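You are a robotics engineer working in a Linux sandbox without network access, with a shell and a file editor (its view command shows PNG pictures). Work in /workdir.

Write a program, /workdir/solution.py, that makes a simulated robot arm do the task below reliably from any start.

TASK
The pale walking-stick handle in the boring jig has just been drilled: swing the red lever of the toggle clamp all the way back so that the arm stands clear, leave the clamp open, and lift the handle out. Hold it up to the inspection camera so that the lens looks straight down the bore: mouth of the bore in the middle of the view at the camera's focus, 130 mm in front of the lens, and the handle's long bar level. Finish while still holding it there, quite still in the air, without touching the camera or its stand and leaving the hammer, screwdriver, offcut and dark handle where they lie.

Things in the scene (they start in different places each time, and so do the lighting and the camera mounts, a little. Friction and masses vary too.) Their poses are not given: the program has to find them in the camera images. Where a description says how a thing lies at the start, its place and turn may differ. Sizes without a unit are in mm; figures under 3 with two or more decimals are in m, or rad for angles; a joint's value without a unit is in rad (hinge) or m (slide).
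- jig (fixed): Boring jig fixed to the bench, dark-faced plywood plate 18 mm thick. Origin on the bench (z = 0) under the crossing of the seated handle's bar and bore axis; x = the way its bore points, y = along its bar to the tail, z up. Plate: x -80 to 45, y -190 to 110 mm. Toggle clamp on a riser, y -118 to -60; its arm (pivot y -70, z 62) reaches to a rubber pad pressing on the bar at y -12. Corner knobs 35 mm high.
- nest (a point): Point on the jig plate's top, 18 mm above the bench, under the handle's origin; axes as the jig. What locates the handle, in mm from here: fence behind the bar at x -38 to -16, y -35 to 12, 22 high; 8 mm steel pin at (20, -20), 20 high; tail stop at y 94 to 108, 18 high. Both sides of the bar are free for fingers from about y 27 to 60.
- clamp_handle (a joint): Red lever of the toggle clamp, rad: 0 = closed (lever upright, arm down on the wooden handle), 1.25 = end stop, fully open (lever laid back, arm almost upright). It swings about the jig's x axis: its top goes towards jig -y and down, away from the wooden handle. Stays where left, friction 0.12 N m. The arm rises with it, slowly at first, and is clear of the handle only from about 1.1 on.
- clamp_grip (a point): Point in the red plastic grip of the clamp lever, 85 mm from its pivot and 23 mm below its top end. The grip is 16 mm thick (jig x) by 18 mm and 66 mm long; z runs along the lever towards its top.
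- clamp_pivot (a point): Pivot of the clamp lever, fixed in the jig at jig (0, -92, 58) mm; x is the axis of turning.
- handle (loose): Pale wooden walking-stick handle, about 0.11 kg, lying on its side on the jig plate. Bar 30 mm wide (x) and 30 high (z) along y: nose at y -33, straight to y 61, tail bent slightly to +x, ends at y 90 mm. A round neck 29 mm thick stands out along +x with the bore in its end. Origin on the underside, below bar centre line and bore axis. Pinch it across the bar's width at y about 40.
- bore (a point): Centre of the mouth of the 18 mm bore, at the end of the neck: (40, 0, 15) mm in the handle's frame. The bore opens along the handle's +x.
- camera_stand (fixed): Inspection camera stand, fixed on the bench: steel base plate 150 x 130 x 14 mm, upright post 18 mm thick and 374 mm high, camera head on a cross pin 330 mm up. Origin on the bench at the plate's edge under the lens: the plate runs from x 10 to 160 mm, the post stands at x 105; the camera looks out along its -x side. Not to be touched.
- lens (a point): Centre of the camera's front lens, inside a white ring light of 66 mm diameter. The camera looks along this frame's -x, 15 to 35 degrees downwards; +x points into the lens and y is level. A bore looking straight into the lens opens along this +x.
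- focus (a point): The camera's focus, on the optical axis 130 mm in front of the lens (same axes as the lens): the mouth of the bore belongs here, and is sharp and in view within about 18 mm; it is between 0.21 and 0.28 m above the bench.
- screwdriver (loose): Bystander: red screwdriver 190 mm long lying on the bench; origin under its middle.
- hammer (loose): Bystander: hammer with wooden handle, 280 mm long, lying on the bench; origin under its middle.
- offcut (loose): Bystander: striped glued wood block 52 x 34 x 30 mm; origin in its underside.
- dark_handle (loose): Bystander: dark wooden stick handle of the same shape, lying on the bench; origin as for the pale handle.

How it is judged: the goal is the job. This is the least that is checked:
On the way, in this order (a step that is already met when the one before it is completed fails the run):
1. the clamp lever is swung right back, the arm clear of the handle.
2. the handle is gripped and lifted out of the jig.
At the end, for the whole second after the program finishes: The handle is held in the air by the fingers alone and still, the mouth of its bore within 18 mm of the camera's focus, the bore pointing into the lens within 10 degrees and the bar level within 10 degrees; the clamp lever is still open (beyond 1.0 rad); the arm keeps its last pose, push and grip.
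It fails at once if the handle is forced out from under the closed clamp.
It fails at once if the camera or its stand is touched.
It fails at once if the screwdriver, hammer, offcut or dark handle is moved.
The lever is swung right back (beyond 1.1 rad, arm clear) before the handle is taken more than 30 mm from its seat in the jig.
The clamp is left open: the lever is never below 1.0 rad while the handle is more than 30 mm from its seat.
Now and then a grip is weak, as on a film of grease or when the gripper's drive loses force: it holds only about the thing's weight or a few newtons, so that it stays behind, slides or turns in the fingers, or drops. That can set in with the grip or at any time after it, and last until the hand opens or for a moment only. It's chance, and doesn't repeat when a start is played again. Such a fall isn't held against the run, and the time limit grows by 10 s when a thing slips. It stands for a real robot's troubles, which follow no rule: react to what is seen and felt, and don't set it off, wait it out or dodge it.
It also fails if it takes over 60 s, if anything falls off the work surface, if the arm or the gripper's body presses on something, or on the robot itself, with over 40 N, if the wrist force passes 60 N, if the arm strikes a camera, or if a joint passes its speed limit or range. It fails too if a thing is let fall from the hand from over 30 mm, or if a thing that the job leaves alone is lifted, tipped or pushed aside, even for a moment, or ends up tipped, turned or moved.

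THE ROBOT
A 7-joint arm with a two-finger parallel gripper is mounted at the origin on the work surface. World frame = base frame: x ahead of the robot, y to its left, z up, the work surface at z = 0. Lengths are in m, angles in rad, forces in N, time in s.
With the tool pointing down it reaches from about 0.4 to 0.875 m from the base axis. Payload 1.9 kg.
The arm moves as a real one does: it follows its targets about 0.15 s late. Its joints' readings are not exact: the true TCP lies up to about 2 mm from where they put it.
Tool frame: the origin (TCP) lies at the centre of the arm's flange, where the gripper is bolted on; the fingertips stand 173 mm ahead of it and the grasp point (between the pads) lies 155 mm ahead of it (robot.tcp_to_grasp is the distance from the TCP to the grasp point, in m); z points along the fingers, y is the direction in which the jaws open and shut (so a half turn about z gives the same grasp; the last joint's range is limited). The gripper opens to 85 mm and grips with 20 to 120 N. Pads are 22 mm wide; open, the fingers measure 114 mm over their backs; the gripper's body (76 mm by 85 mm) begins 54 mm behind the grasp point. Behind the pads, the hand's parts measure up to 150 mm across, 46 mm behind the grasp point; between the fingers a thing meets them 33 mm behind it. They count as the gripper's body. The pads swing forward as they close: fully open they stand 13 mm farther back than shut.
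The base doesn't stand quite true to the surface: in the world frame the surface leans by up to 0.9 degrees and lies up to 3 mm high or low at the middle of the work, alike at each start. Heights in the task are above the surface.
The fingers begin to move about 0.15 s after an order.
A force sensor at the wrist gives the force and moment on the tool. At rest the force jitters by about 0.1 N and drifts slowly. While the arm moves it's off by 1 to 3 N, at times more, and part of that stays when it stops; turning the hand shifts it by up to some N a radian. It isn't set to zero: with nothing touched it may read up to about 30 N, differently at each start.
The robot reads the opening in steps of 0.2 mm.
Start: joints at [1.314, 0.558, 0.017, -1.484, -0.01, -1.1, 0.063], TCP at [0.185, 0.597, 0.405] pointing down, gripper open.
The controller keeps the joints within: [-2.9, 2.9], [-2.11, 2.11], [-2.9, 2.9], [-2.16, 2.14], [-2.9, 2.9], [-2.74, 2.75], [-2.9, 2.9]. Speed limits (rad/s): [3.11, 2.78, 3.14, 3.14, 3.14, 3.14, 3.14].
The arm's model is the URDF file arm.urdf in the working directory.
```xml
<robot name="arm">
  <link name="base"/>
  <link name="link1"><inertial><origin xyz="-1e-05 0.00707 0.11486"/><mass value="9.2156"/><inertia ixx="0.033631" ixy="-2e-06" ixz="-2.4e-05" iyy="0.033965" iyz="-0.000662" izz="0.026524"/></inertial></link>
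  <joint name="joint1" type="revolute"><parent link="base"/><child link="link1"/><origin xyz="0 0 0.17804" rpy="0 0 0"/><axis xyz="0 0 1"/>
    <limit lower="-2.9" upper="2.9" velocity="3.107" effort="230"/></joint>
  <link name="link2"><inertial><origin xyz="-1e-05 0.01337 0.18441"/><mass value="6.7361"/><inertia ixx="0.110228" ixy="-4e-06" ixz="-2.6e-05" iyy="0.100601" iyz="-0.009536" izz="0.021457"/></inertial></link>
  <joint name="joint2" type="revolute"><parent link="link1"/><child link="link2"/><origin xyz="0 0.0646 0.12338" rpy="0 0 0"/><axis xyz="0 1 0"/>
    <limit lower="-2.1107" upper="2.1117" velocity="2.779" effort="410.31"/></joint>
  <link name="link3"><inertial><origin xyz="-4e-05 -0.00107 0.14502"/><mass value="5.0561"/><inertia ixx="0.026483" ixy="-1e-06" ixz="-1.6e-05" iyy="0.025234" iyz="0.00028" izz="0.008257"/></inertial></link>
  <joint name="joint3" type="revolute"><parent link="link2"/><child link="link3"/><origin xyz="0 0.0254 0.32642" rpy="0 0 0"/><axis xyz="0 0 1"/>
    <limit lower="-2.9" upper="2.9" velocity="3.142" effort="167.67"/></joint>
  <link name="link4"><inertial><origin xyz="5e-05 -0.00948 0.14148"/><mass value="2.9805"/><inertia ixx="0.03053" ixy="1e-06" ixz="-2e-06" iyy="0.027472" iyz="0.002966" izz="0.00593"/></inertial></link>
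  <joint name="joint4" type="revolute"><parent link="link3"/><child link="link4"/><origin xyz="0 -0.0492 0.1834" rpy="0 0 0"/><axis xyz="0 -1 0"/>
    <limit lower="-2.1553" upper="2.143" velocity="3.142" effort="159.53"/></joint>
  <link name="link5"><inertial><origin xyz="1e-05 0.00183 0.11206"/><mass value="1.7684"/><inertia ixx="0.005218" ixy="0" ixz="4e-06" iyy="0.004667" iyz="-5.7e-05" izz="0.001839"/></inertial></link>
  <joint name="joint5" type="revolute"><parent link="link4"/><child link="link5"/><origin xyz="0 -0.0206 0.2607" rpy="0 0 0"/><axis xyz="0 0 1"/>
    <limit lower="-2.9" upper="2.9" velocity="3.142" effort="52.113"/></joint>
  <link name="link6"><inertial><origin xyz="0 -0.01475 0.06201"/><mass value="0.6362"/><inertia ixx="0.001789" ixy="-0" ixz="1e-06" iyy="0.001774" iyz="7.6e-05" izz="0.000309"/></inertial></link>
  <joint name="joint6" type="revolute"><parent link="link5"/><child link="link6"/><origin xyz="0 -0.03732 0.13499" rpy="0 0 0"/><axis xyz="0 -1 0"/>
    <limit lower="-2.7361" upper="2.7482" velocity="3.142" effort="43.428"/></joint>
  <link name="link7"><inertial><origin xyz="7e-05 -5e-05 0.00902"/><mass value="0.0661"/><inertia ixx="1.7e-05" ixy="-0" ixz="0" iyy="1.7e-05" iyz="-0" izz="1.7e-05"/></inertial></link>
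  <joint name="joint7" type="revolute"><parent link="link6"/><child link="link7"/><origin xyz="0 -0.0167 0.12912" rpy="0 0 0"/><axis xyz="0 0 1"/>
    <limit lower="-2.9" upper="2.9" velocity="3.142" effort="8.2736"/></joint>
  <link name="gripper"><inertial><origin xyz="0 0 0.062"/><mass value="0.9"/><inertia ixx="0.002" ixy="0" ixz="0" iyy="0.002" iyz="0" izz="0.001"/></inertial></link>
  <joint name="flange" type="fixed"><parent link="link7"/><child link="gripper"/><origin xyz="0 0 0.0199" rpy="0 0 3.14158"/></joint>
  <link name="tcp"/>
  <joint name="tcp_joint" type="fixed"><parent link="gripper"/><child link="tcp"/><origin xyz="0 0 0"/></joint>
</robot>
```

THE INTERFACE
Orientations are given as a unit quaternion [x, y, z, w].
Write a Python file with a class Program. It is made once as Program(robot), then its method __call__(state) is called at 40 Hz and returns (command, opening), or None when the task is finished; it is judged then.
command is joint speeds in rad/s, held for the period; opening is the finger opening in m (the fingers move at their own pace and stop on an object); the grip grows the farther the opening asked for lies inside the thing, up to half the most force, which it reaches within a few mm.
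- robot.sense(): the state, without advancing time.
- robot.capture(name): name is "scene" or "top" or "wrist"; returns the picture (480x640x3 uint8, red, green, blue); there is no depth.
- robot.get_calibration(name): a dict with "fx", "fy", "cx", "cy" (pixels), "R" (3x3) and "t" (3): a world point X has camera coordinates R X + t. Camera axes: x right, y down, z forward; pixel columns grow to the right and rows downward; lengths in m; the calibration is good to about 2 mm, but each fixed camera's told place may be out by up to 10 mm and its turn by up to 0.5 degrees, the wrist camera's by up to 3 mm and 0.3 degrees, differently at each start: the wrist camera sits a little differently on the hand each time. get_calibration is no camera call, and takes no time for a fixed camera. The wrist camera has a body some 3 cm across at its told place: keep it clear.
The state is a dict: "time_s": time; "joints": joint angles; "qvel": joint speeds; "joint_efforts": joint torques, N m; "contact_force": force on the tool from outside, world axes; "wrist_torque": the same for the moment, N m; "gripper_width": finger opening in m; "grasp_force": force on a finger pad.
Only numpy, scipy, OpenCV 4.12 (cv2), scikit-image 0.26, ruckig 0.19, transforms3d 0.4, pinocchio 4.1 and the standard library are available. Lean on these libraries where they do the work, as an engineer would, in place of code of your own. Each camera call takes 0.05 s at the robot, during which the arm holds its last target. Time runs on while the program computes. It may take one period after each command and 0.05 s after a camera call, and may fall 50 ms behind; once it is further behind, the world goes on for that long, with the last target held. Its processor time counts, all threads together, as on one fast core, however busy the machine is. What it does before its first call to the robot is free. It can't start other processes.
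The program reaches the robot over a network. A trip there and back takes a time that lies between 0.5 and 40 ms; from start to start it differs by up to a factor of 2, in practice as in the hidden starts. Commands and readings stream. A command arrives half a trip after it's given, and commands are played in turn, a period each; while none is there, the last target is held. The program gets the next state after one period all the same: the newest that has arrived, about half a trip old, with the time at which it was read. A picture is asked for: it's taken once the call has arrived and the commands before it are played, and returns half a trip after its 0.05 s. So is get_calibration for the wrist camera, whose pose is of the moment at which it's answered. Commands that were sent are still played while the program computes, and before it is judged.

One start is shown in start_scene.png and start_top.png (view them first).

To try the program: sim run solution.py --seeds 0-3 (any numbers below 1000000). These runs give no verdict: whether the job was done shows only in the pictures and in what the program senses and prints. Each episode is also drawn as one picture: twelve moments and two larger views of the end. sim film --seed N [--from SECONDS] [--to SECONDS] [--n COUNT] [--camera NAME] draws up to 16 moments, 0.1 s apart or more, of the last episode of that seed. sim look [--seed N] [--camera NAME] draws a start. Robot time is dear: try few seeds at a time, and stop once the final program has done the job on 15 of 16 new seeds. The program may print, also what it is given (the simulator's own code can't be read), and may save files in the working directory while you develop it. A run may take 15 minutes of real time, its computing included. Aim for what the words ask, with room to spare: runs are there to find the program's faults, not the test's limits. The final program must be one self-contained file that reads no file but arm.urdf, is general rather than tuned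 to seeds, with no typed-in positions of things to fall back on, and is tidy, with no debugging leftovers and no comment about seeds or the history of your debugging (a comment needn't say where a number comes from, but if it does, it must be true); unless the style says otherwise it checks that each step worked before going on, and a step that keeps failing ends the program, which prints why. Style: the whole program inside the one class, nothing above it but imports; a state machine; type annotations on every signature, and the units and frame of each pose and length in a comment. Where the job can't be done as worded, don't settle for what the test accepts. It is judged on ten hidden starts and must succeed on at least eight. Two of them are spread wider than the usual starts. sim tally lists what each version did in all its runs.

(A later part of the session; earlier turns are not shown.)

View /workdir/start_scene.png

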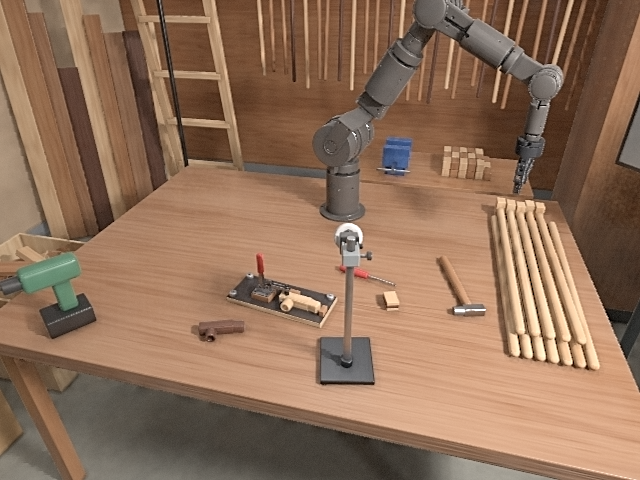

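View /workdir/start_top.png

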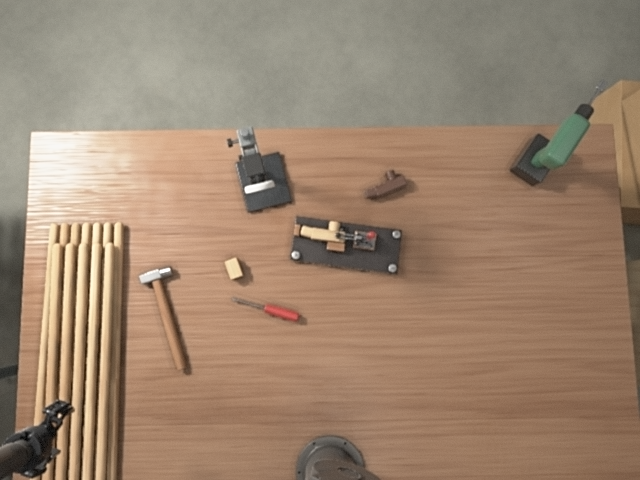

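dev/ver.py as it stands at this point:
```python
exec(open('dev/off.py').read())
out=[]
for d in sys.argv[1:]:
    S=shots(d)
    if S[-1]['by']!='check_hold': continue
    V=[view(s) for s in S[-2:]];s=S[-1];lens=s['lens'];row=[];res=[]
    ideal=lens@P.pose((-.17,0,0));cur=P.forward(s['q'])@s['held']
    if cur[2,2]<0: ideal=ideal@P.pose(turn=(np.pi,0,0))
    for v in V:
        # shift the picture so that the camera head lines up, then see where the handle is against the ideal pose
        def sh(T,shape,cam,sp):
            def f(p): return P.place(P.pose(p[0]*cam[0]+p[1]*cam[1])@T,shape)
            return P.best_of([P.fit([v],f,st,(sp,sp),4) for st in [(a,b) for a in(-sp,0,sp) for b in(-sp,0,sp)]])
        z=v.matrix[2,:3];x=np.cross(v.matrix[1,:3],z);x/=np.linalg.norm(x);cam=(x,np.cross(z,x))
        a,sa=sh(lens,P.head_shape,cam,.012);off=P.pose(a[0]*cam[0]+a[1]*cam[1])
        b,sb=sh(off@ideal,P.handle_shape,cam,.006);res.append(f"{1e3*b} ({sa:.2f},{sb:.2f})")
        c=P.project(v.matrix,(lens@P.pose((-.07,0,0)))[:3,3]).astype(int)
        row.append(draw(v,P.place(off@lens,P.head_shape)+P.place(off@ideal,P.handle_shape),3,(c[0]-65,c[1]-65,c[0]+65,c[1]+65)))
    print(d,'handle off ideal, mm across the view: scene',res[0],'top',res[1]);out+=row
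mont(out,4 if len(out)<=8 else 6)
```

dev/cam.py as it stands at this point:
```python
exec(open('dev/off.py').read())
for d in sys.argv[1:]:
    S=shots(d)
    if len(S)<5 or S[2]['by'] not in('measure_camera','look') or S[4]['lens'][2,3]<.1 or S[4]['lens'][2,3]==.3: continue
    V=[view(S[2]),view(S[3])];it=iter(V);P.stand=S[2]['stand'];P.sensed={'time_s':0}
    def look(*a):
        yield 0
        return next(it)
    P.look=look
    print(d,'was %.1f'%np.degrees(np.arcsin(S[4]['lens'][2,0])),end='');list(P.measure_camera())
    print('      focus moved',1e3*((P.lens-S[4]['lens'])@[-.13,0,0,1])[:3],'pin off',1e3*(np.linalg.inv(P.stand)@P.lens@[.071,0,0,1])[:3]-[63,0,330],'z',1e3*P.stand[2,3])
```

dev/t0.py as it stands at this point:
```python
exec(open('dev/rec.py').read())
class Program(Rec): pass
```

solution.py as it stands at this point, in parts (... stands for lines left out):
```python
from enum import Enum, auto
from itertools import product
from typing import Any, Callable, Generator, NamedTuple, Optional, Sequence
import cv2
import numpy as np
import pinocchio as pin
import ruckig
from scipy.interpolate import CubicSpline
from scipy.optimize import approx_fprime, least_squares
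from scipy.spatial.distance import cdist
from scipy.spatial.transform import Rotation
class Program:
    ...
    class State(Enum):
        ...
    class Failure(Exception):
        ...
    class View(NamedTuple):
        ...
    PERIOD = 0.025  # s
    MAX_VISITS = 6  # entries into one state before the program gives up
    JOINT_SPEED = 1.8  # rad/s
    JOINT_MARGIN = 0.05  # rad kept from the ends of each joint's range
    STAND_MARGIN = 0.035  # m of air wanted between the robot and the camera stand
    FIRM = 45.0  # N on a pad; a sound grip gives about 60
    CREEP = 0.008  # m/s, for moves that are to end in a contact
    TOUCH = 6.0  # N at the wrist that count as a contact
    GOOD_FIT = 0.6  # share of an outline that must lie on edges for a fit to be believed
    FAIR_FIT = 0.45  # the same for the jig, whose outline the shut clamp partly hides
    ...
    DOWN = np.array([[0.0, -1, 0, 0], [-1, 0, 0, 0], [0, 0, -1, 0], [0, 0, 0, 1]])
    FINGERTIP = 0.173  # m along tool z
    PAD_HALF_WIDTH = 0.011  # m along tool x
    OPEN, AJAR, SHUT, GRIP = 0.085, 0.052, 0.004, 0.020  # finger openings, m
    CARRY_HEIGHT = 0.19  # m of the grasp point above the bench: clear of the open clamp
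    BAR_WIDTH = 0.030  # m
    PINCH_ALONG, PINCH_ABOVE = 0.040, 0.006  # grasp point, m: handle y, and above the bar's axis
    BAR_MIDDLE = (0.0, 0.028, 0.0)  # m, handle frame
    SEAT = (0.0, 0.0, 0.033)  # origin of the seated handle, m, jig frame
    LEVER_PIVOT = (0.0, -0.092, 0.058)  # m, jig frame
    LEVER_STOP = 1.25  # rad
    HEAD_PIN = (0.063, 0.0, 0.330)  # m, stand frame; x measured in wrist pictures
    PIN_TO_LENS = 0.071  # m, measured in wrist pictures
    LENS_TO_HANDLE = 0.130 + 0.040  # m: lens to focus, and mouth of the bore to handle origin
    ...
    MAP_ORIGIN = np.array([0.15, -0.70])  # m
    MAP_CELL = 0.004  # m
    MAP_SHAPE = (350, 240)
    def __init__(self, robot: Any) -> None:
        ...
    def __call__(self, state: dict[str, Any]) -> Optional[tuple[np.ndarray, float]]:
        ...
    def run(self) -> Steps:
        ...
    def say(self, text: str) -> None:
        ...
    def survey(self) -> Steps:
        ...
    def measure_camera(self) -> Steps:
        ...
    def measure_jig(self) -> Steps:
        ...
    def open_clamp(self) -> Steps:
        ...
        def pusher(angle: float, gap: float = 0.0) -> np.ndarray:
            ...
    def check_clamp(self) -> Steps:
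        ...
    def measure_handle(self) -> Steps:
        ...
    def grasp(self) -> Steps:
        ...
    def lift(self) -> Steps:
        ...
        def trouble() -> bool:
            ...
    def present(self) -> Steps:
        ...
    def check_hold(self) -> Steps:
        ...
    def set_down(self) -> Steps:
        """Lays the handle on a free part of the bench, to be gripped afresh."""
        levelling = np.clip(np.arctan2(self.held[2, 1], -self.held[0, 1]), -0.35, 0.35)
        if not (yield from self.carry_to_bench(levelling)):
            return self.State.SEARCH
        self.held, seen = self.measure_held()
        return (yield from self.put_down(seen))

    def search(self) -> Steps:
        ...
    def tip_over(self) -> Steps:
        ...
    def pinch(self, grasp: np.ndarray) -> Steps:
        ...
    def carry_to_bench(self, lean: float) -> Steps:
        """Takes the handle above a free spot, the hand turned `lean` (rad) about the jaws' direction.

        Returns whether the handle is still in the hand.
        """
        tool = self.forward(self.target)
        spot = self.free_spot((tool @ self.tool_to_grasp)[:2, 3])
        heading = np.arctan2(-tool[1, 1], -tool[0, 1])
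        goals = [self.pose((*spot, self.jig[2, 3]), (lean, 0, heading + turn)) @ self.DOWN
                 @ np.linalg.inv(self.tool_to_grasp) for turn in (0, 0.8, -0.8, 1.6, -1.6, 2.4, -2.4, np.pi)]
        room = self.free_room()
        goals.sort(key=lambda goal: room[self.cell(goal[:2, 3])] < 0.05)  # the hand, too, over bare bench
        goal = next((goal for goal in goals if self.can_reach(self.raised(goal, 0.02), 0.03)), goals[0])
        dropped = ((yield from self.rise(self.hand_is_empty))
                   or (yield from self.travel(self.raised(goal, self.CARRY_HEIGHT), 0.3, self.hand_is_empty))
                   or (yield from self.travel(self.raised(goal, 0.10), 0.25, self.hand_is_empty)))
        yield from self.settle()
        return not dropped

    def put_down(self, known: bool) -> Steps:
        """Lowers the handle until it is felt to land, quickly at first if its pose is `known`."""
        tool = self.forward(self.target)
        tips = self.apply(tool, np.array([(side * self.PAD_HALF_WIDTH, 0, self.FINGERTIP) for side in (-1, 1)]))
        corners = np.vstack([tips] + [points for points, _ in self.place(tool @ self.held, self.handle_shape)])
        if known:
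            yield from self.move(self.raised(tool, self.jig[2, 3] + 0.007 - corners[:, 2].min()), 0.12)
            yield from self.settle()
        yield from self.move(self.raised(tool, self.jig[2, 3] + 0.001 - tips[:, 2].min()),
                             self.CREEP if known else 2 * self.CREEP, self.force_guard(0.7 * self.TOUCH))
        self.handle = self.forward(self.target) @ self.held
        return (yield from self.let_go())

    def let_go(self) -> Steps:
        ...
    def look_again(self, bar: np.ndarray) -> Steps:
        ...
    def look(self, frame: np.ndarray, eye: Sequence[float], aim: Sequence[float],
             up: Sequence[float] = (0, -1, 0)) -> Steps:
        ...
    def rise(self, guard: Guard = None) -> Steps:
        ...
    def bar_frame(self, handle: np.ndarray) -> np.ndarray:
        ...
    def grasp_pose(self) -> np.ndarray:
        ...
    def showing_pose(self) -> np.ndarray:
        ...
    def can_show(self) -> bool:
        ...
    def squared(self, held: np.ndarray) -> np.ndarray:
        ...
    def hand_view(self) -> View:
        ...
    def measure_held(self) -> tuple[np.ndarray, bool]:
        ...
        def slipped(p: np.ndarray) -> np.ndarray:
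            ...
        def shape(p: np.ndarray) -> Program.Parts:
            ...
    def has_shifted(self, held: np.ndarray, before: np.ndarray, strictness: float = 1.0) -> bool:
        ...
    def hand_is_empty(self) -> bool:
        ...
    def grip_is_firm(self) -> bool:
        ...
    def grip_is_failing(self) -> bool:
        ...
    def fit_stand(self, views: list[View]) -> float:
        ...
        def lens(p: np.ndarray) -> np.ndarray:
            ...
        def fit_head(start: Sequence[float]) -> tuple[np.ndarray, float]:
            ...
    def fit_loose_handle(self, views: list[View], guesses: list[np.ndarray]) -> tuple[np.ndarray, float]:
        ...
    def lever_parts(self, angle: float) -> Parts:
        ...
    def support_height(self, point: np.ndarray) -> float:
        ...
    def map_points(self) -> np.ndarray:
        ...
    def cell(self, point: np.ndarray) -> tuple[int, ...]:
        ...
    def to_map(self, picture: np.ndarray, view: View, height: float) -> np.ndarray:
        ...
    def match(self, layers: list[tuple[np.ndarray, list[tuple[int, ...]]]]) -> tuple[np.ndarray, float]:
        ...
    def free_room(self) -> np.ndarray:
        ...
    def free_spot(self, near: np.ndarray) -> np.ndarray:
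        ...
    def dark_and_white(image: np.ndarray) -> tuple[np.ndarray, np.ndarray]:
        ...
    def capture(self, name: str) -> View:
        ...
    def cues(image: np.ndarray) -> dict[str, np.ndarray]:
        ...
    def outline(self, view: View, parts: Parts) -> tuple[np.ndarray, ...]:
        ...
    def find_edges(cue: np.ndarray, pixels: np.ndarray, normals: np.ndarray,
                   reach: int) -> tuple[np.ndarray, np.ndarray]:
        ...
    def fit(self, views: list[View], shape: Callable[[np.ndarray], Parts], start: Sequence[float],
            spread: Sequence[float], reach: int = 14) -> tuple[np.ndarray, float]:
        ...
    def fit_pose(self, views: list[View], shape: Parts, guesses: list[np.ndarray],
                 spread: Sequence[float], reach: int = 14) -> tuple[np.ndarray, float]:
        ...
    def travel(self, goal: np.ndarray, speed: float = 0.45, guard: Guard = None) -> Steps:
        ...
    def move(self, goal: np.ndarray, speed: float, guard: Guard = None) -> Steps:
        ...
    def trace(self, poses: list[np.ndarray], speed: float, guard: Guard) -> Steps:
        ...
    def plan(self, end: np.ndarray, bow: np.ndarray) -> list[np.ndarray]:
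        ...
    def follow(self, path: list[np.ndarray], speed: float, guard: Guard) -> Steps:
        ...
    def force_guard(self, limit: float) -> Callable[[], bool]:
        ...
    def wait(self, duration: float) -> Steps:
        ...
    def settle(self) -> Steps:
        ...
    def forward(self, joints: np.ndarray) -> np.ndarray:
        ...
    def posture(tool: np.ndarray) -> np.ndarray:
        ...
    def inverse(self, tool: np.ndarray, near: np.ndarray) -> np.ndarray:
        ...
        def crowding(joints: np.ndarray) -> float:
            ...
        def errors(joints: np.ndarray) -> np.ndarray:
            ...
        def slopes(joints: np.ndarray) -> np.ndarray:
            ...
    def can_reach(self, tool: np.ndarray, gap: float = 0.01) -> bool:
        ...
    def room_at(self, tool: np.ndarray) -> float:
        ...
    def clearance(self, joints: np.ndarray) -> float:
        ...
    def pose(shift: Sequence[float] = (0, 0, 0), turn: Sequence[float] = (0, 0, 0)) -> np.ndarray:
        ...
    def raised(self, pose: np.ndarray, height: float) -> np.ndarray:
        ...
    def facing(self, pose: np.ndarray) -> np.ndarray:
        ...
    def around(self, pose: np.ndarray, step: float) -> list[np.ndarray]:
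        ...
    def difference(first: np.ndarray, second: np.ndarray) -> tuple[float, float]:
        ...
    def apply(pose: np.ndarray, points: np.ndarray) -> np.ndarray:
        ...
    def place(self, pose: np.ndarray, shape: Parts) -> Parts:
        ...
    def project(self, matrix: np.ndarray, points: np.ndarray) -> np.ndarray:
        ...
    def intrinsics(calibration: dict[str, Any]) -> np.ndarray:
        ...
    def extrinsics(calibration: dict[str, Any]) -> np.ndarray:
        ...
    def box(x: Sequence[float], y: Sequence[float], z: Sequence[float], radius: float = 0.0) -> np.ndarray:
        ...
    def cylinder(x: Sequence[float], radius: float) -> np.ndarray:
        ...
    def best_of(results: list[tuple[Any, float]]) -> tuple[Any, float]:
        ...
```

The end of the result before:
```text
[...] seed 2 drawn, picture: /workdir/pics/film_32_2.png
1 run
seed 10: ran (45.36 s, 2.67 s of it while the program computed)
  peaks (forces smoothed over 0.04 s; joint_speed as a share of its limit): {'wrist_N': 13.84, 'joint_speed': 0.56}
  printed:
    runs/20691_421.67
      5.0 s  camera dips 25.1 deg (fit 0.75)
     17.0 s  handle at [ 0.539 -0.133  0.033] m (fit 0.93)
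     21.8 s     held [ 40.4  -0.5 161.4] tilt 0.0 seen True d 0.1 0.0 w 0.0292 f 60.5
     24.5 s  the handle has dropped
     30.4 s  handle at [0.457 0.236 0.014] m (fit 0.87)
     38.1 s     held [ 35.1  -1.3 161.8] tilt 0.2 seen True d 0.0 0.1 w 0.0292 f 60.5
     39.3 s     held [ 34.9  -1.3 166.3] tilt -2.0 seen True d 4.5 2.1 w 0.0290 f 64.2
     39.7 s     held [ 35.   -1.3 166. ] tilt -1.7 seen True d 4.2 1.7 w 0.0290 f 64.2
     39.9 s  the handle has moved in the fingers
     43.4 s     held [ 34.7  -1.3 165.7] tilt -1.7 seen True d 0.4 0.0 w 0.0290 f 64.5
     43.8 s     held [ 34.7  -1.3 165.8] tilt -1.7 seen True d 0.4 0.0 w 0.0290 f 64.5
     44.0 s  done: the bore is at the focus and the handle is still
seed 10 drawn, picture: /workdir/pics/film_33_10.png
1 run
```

```bash
cd /workdir; sim film --seed 2 --from 33 --to 51 --n 16 --camera scene; python - <<'E'
exec(open('dev/off.py').read())
L=log(glob.glob('runs/20640*')[0])
for l in L[::16]:
    if 30<l['time_s']<56: T=P.forward(l['joints']);print(round(l['time_s'],1),(1e3*(T@[0,0,.173,1])[:3]).round(),T[:3,2],l['joints'],round(l['gripper_width']*1e3),l['contact_force'].round())
E
```

View /workdir/pics/part_2_2.png

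```text
picture: /workdir/pics/part_2_2.png
30.4 [464. 231. 143.] [-0.04  0.12 -0.99] [ 0.46  0.5  -0.01 -1.86  0.18 -0.78  1.53] 52 [ -1.  -4. -12.]
30.9 [468. 235. 146.] [-0.04  0.11 -0.99] [ 0.46  0.5  -0.01 -1.85  0.17 -0.79  1.53] 52 [ -1.  -3. -11.]
31.3 [474. 230. 142.] [-0.01  0.22 -0.98] [ 0.43  0.5  -0.06 -1.87  0.35 -0.74  1.53] 52 [ -0.  -5. -10.]
31.7 [488. 175. 122.] [ 0.27  0.31 -0.91] [ 0.43  0.5  -0.29 -2.04  1.01 -0.46  1.58] 52 [ -1.  -5. -11.]
32.1 [489. 154. 113.] [ 0.38  0.23 -0.9 ] [ 0.49  0.52 -0.36 -2.1   1.25 -0.34  1.64] 52 [ -1.  -3. -12.]
32.5 [499. 159.  85.] [ 0.38  0.22 -0.9 ] [ 0.4   0.56 -0.26 -2.1   1.4  -0.28  1.48] 52 [ -1.  -2. -11.]
32.9 [504. 163.  67.] [ 0.38  0.22 -0.9 ] [ 0.32  0.58 -0.17 -2.1   1.46 -0.23  1.4 ] 52 [ -1.  -3. -11.]
33.3 [504. 163.  67.] [ 0.38  0.22 -0.9 ] [ 0.32  0.58 -0.16 -2.1   1.47 -0.23  1.39] 52 [ -1.  -2. -11.]
33.7 [503. 163.  58.] [ 0.37  0.22 -0.9 ] [ 0.32  0.6  -0.16 -2.1   1.51 -0.23  1.35] 52 [ -1.  -3. -12.]
34.1 [509. 166.  53.] [ 0.37  0.22 -0.9 ] [ 0.31  0.62 -0.16 -2.09  1.56 -0.24  1.3 ] 52 [ -1.  -2. -11.]
34.5 [512. 168.  47.] [ 0.37  0.23 -0.9 ] [ 0.31  0.64 -0.16 -2.09  1.61 -0.24  1.24] 52 [ -1.  -2. -11.]
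34.9 [514. 170.  41.] [ 0.37  0.22 -0.9 ] [ 0.31  0.65 -0.16 -2.08  1.66 -0.25  1.2 ] 52 [ -1.  -2. -11.]
35.3 [515. 170.  40.] [ 0.37  0.22 -0.9 ] [ 0.31  0.66 -0.16 -2.08  1.67 -0.25  1.19] 50 [ -1.  -2. -12.]
35.7 [515. 170.  40.] [ 0.37  0.22 -0.9 ] [ 0.31  0.66 -0.16 -2.08  1.67 -0.25  1.19] 31 [ -1.  -3. -11.]
36.1 [515. 170.  40.] [ 0.37  0.22 -0.9 ] [ 0.31  0.66 -0.16 -2.08  1.67 -0.25  1.19] 29 [ -1.  -3. -11.]
36.5 [515. 170.  40.] [ 0.37  0.22 -0.9 ] [ 0.31  0.66 -0.16 -2.08  1.67 -0.25  1.19] 27 [-2. -3. -7.]
36.9 [515. 168.  41.] [ 0.37  0.22 -0.9 ] [ 0.31  0.65 -0.16 -2.08  1.64 -0.25  1.22] 27 [ -1.  -2. -12.]
37.3 [515. 169.  44.] [ 0.38  0.22 -0.9 ] [ 0.31  0.65 -0.16 -2.08  1.63 -0.24  1.23] 26 [ -1.  -2. -12.]
37.7 [515. 164.  64.] [ 0.36  0.24 -0.9 ] [ 0.31  0.6  -0.15 -2.07  1.38 -0.25  1.49] 26 [ -1.  -2. -14.]
38.1 [521. 166. 139.] [ 0.36  0.25 -0.9 ] [ 0.32  0.43 -0.08 -2.07  0.74 -0.28  2.18] 26 [ -0.  -2. -14.]
38.5 [522. 168. 180.] [ 0.39  0.22 -0.89] [ 0.34  0.34 -0.04 -2.09  0.42 -0.28  2.53] 26 [ -1.  -2. -12.]
38.9 [511. 177. 175.] [ 0.34  0.24 -0.91] [ 0.33  0.34 -0.02 -2.09  0.4  -0.32  2.35] 26 [ -1.  -5. -12.]
39.3 [515. 200. 175.] [ 0.21  0.26 -0.94] [ 0.29  0.38  0.04 -1.98  0.34 -0.51  1.68] 26 [ -1.  -4. -12.]
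39.7 [519. 225. 174.] [ 0.07  0.24 -0.97] [ 0.27  0.44  0.11 -1.85  0.25 -0.7   0.96] 26 [ -1.  -3. -11.]
40.1 [524. 249. 174.] [-0.05  0.19 -0.98] [ 0.27  0.51  0.18 -1.72  0.15 -0.89  0.24] 26 [ -0.  -5. -12.]
40.5 [530. 271. 174.] [-0.16  0.11 -0.98] [ 0.28  0.59  0.25 -1.58  0.05 -1.08 -0.48] 26 [ -1.  -4. -12.]
40.9 [536. 296. 174.] [-0.24  0.02 -0.97] [ 0.3   0.67  0.32 -1.44 -0.05 -1.26 -1.2 ] 26 [  1.  -2. -13.]
41.3 [542. 321. 175.] [-0.31 -0.09 -0.95] [ 0.33  0.76  0.4  -1.29 -0.15 -1.44 -1.92] 26 [  1.  -1. -12.]
41.7 [548. 347. 175.] [-0.36 -0.19 -0.92] [ 0.37  0.86  0.48 -1.13 -0.25 -1.63 -2.61] 26 [ -2.  -1. -12.]
42.1 [551. 356. 175.] [-0.37 -0.22 -0.9 ] [ 0.38  0.9   0.51 -1.07 -0.28 -1.69 -2.84] 26 [ -1.  -2. -12.]
42.5 [552. 360. 133.] [-0.37 -0.22 -0.9 ] [ 0.38  0.94  0.49 -1.09 -0.29 -1.62 -2.85] 26 [ -1.  -2. -12.]
42.9 [551. 357.  86.] [-0.37 -0.22 -0.9 ] [ 0.39  0.99  0.47 -1.12 -0.3  -1.55 -2.85] 26 [ -1.  -3. -13.]
43.3 [552. 357.  85.] [-0.37 -0.22 -0.9 ] [ 0.39  0.99  0.47 -1.12 -0.3  -1.55 -2.85] 26 [ -1.  -2. -12.]
43.7 [551. 357.  55.] [-0.37 -0.22 -0.9 ] [ 0.39  1.03  0.47 -1.13 -0.31 -1.51 -2.85] 26 [ -1.  -2. -12.]
44.1 [551. 357.  43.] [-0.37 -0.22 -0.9 ] [ 0.39  1.04  0.47 -1.13 -0.32 -1.49 -2.85] 26 [ -1.  -3. -12.]
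44.5 [552. 357.  42.] [-0.37 -0.22 -0.9 ] [ 0.39  1.04  0.47 -1.13 -0.32 -1.49 -2.85] 26 [ -1.  -3. -12.]
44.9 [551. 356.  38.] [-0.37 -0.22 -0.9 ] [ 0.39  1.05  0.47 -1.14 -0.32 -1.49 -2.85] 26 [ -1.  -3. -12.]
45.3 [551. 356.  37.] [-0.37 -0.22 -0.9 ] [ 0.39  1.05  0.47 -1.14 -0.32 -1.48 -2.85] 35 [ -1.  -2. -11.]
45.7 [551. 356.  37.] [-0.37 -0.22 -0.9 ] [ 0.39  1.05  0.47 -1.14 -0.32 -1.48 -2.85] 52 [ -1.  -2. -12.]
46.1 [560. 361.  60.] [-0.37 -0.23 -0.9 ] [ 0.39  1.04  0.48 -1.08 -0.32 -1.55 -2.85] 52 [ -2.  -2. -11.]
46.5 [570. 367.  83.] [-0.37 -0.22 -0.9 ] [ 0.39  1.04  0.5  -1.03 -0.33 -1.61 -2.85] 52 [ -1.  -2. -12.]
46.9 [571. 367. 123.] [-0.37 -0.23 -0.9 ] [ 0.39  1.    0.52 -1.   -0.33 -1.67 -2.85] 52 [  2.  -5. -13.]
47.3 [570. 369. 174.] [-0.37 -0.22 -0.9 ] [ 0.39  0.95  0.54 -0.96 -0.32 -1.75 -2.85] 52 [ -1.  -3. -11.]
47.7 [567. 371. 178.] [-0.36 -0.2  -0.91] [ 0.39  0.93  0.52 -0.99 -0.3  -1.72 -2.69] 52 [ -1.  -3. -11.]
48.1 [550. 368. 184.] [-0.29 -0.14 -0.95] [ 0.4   0.82  0.43 -1.16 -0.21 -1.54 -2.03] 52 [ -0.  -5. -11.]
48.5 [529. 368. 189.] [-0.22 -0.06 -0.97] [ 0.44  0.72  0.33 -1.31 -0.12 -1.35 -1.31] 52 [ -0.  -2. -12.]
48.9 [508. 368. 194.] [-0.14  0.02 -0.99] [ 0.48  0.62  0.24 -1.46 -0.04 -1.17 -0.59] 52 [ -1.  -2. -13.]
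49.3 [488. 368. 200.] [-0.06  0.11 -0.99] [ 0.53  0.54  0.16 -1.59  0.05 -1.    0.13] 52 [  0.  -3. -12.]
49.7 [469. 368. 205.] [ 0.03  0.19 -0.98] [ 0.6   0.46  0.07 -1.73  0.13 -0.82  0.85] 52 [  1.  -2. -11.]
50.1 [454. 368. 210.] [ 0.11  0.25 -0.96] [ 0.66  0.4   0.01 -1.83  0.19 -0.67  1.4 ] 52 [ -1.  -3. -12.]
50.5 [450. 365. 207.] [ 0.12  0.25 -0.96] [ 0.68  0.4  -0.   -1.85  0.2  -0.65  1.47] 52 [ -1.  -3. -11.]
51.2 [447. 365. 203.] [ 0.11  0.24 -0.96] [ 0.68  0.4  -0.01 -1.84  0.2  -0.66  1.47] 52 [ -2.  -4. -12.]
51.6 [474. 405. 148.] [-0.06  0.12 -0.99] [ 0.66  0.62  0.05 -1.6   0.12 -0.89  1.58] 52 [ -1.  -2. -12.]
52.0 [482. 410. 146.] [-0.07  0.1  -0.99] [ 0.66  0.65  0.06 -1.55  0.1  -0.93  1.59] 52 [ -1.  -3. -11.]
52.5 [485. 408. 141.] [-0.07  0.09 -0.99] [ 0.65  0.66  0.06 -1.55  0.09 -0.93  1.6 ] 52 [ -1.  -3. -11.]
52.9 [512. 397.  71.] [-0.02  0.04 -1.  ] [ 0.66  0.77  0.05 -1.56  0.01 -0.81  1.73] 52 [  0.  -2. -11.]
53.3 [520. 388.  35.] [ 0.  0. -1.] [ 0.67  0.82  0.04 -1.57 -0.04 -0.75  1.79] 52 [ -1.  -3. -12.]
53.7 [520. 388.  34.] [ 0.  0. -1.] [ 0.67  0.82  0.04 -1.57 -0.04 -0.74  1.79] 52 [ -1.  -3. -11.]
54.1 [519. 388.  25.] [ 0.  0. -1.] [ 0.67  0.84  0.04 -1.57 -0.04 -0.73  1.79] 52 [ -1.  -3. -11.]
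54.5 [519. 388.  18.] [ 0.  0. -1.] [ 0.67  0.85  0.04 -1.57 -0.04 -0.72  1.79] 52 [ -1.  -3. -12.]
54.9 [520. 388.  11.] [ 0.  0. -1.] [ 0.67  0.86  0.03 -1.58 -0.04 -0.71  1.79] 52 [ -2.  -3. -12.]
55.3 [519. 388.   4.] [ 0.  0. -1.] [ 0.67  0.87  0.03 -1.58 -0.04 -0.7   1.79] 52 [ -1.  -3. -11.]
55.7 [519. 388.   4.] [ 0.  0. -1.] [ 0.67  0.87  0.03 -1.58 -0.04 -0.7   1.79] 39 [ -1.  -3. -11.]
```

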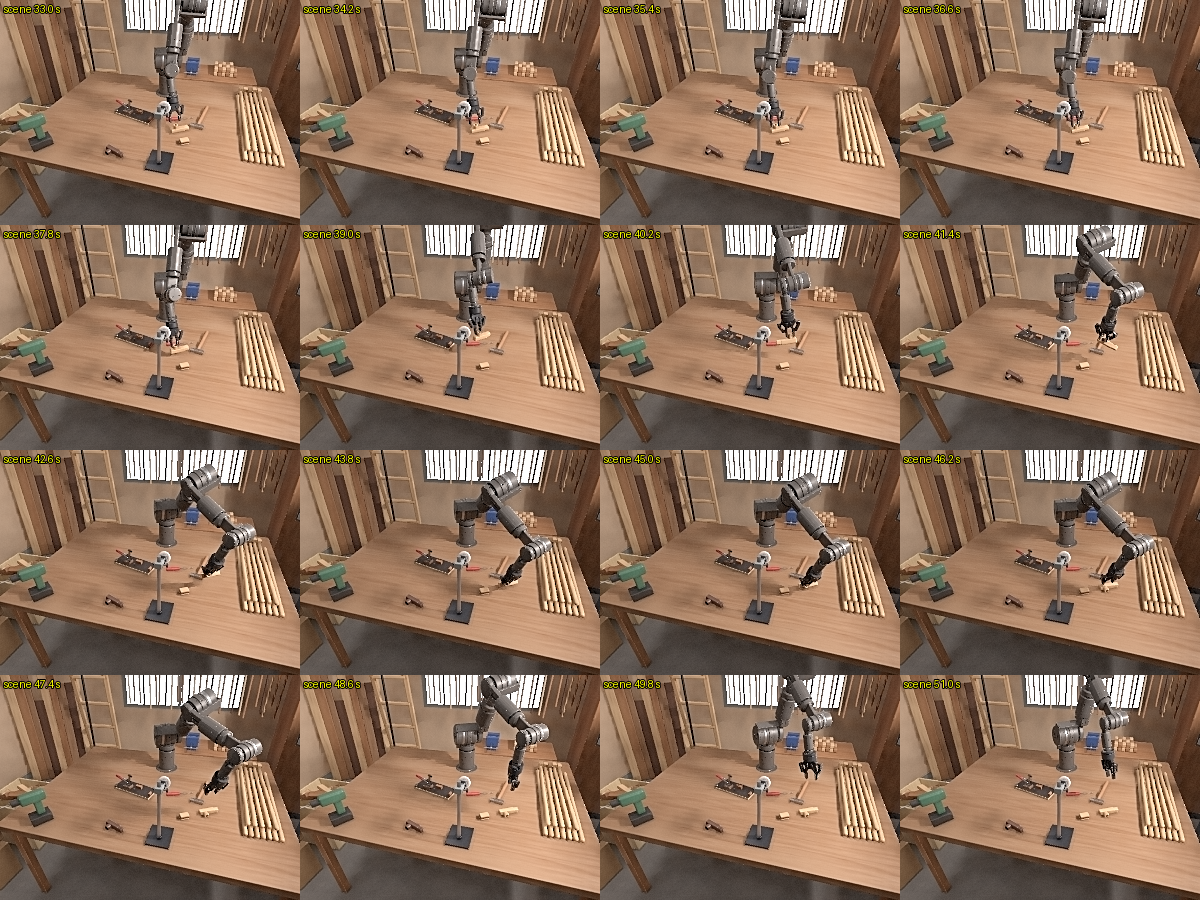

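```bash
cd /workdir; python - <<'E'
exec(open('dev/ed.py').read())
rep('''        goals.sort(key=lambda goal: room[self.cell(goal[:2, 3])] < 0.05)  # the hand, too, over bare bench
        goal = next((goal for goal in goals if self.can_reach(self.raised(goal, 0.02), 0.03)), goals[0])
''','''
        def drawbacks(goal: np.ndarray) -> tuple[bool, bool, float]:
            """In order of weight: out of reach, the hand over other things, and the joints' travel (rad)."""
            low = self.raised(goal, 0.02)
            return (not self.can_reach(low, 0.03), room[self.cell(low[:2, 3])] < 0.03,
                    np.abs(self.inverse(low, self.posture(low)) - self.target).max())

        goal = min(goals, key=drawbacks)
''')
rep('''        levelling = np.clip(np.arctan2(self.held[2, 1], -self.held[0, 1]), -0.35, 0.35)
        if not (yield from self.carry_to_bench(levelling)):
''','''        tilt = np.clip(np.arctan2(self.held[2, 1], -self.held[0, 1]), -0.8, 0.8)  # rad, bar in the hand
        if not (yield from self.carry_to_bench(tilt if self.grip_is_firm() else 0.0)):
''')
rep('''        if known:
            yield from self.move(self.raised(tool, self.jig[2, 3] + 0.007 - corners[:, 2].min()), 0.12)
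            yield from self.settle()
        yield from self.move(self.raised(tool, self.jig[2, 3] + 0.001 - tips[:, 2].min()),
                             self.CREEP if known else 2 * self.CREEP, self.force_guard(0.7 * self.TOUCH))
''','''        bench = self.jig[2, 3]
        if known:
            yield from self.move(self.raised(tool, bench + 0.007 - corners[:, 2].min()), 0.12)
            yield from self.settle()
        # A handle that hangs from a weak grip gives way, and is laid flat as the hand goes on down.
        for height, speed in ((0.015, 2 * self.CREEP), (0.001, self.CREEP)):  # of the fingertips, m
            goal = self.raised(tool, bench + height - tips[:, 2].min())
            speed = self.CREEP if known and self.grip_is_firm() else speed
            if goal[2, 3] < self.forward(self.target)[2, 3] and (
                    yield from self.move(goal, speed, self.force_guard(0.8 * self.TOUCH))):
                break
''')
save()
E
cat > dev/iT.py <<'E'
exec(open('dev/rec.py').read())
class Turn(Rec):
    n_=0
    def grasp_pose(s):
        g=super().grasp_pose()
        if s.n_: return g
        s.up=g
        return s.raised(g,.004)@s.tool_to_grasp@s.pose(turn=(0,s.LEAN,0))@np.linalg.inv(s.tool_to_grasp)
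    def present(s):
        if not s.n_:
            s.n_=1; s.say(f'true tilt {np.degrees(np.arcsin(s.held[2,1])):.1f}')
            s.held=s.tool_to_grasp@s.pose(turn=(0,s.LEAN,0))@np.linalg.inv(s.tool_to_grasp)@s.held
        return (yield from super().present())
E
for a in 0.3 0.65; do printf "exec(open('dev/iT.py').read())\nclass Program(Turn): LEAN=$a\n" > dev/iT$a.py; done; sim run dev/iT0.3.py --seeds 11| grep -v -e 'jig at' -e 'lever at'; sim run dev/iT0.65.py --seeds 3| grep -v -e 'jig at' -e 'lever at'; python dev/ver.py $(ls -d runs/* | tail -2)
```

View /workdir/m1.png

```text
seed 11: ran (29.39 s, 1.72 s of it while the program computed)
  peaks (forces smoothed over 0.04 s; joint_speed as a share of its limit): {'wrist_N': 16.43, 'joint_speed': 0.55}
  printed:
    runs/20783_435.86
      4.8 s  camera dips 27.9 deg (fit 0.91)
     17.1 s  handle at [ 0.502 -0.223  0.034] m (fit 0.98)
     22.2 s     held [ 36.4   1.  176.6] tilt -17.2 seen True d 0.1 0.0 w 0.0290 f 59.7
     22.2 s  true tilt -17.2
     25.6 s     held [ 36.2   1.  176.4] tilt -13.7 seen True d 12.6 13.7 w 0.0290 f 59.7
     26.0 s     held [ 36.    1.  177.6] tilt -15.2 seen True d 13.8 15.2 w 0.0290 f 59.7
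     26.2 s  the handle has moved in the fingers
     27.4 s     held [ 35.9   1.  177.5] tilt -15.3 seen True d 0.1 0.0 w 0.0290 f 59.7
     27.8 s     held [ 35.9   1.  177.5] tilt -15.3 seen True d 0.1 0.0 w 0.0290 f 59.7
     28.0 s  done: the bore is at the focus and the handle is still
seed 11 drawn, picture: /workdir/pics/film_34_11.png
1 run
seed 3: ran (46.12 s, 2.35 s of it while the program computed)
  peaks (forces smoothed over 0.04 s; joint_speed as a share of its limit): {'wrist_N': 14.47, 'joint_speed': 0.55}
  printed:
    runs/20811_431.72
      5.0 s  camera dips 23.0 deg (fit 0.92)
     16.8 s  handle at [ 0.542 -0.22   0.035] m (fit 1.00)
     22.1 s     held [ 25.7   0.9 185.8] tilt -37.2 seen True d 0.1 0.0 w 0.0290 f 60.4
     22.1 s  true tilt -37.2
     25.3 s     held [ 25.6   0.9 185.9] tilt -41.0 seen True d 25.8 41.0 w 0.0290 f 60.5
     25.7 s     held [ 25.6   0.9 185.9] tilt -40.0 seen True d 25.8 40.1 w 0.0290 f 60.5
     25.9 s  the handle has moved in the fingers
     25.9 s  the grip will not do (61 N); setting the handle down
     28.1 s     held [ 25.4   0.9 186. ] tilt -40.0 seen True d 0.2 0.0 w 0.0290 f 60.6
     35.5 s  handle at [0.486 0.077 0.017] m (fit 0.95)
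     41.6 s     held [ 40.3   1.2 160.5] tilt 0.1 seen True d 0.1 0.0 w 0.0290 f 60.8
     44.1 s     held [ 40.2   1.2 160.6] tilt 0.0 seen True d 0.2 0.0 w 0.0290 f 61.0
     44.5 s     held [ 40.3   1.2 160.5] tilt 0.0 seen True d 0.2 0.0 w 0.0290 f 61.0
     44.7 s  done: the bore is at the focus and the handle is still
seed 3 drawn, picture: /workdir/pics/film_35_3.png
1 run
runs/20783_435.86 handle off ideal, mm across the view: scene [-2.39 -6.64] (0.93,0.86) top [1.53 2.08] (0.92,0.83)
runs/20811_431.72 handle off ideal, mm across the view: scene [-0.39 -2.12] (1.00,0.93) top [ 2.09 -1.6 ] (0.90,0.84)
```

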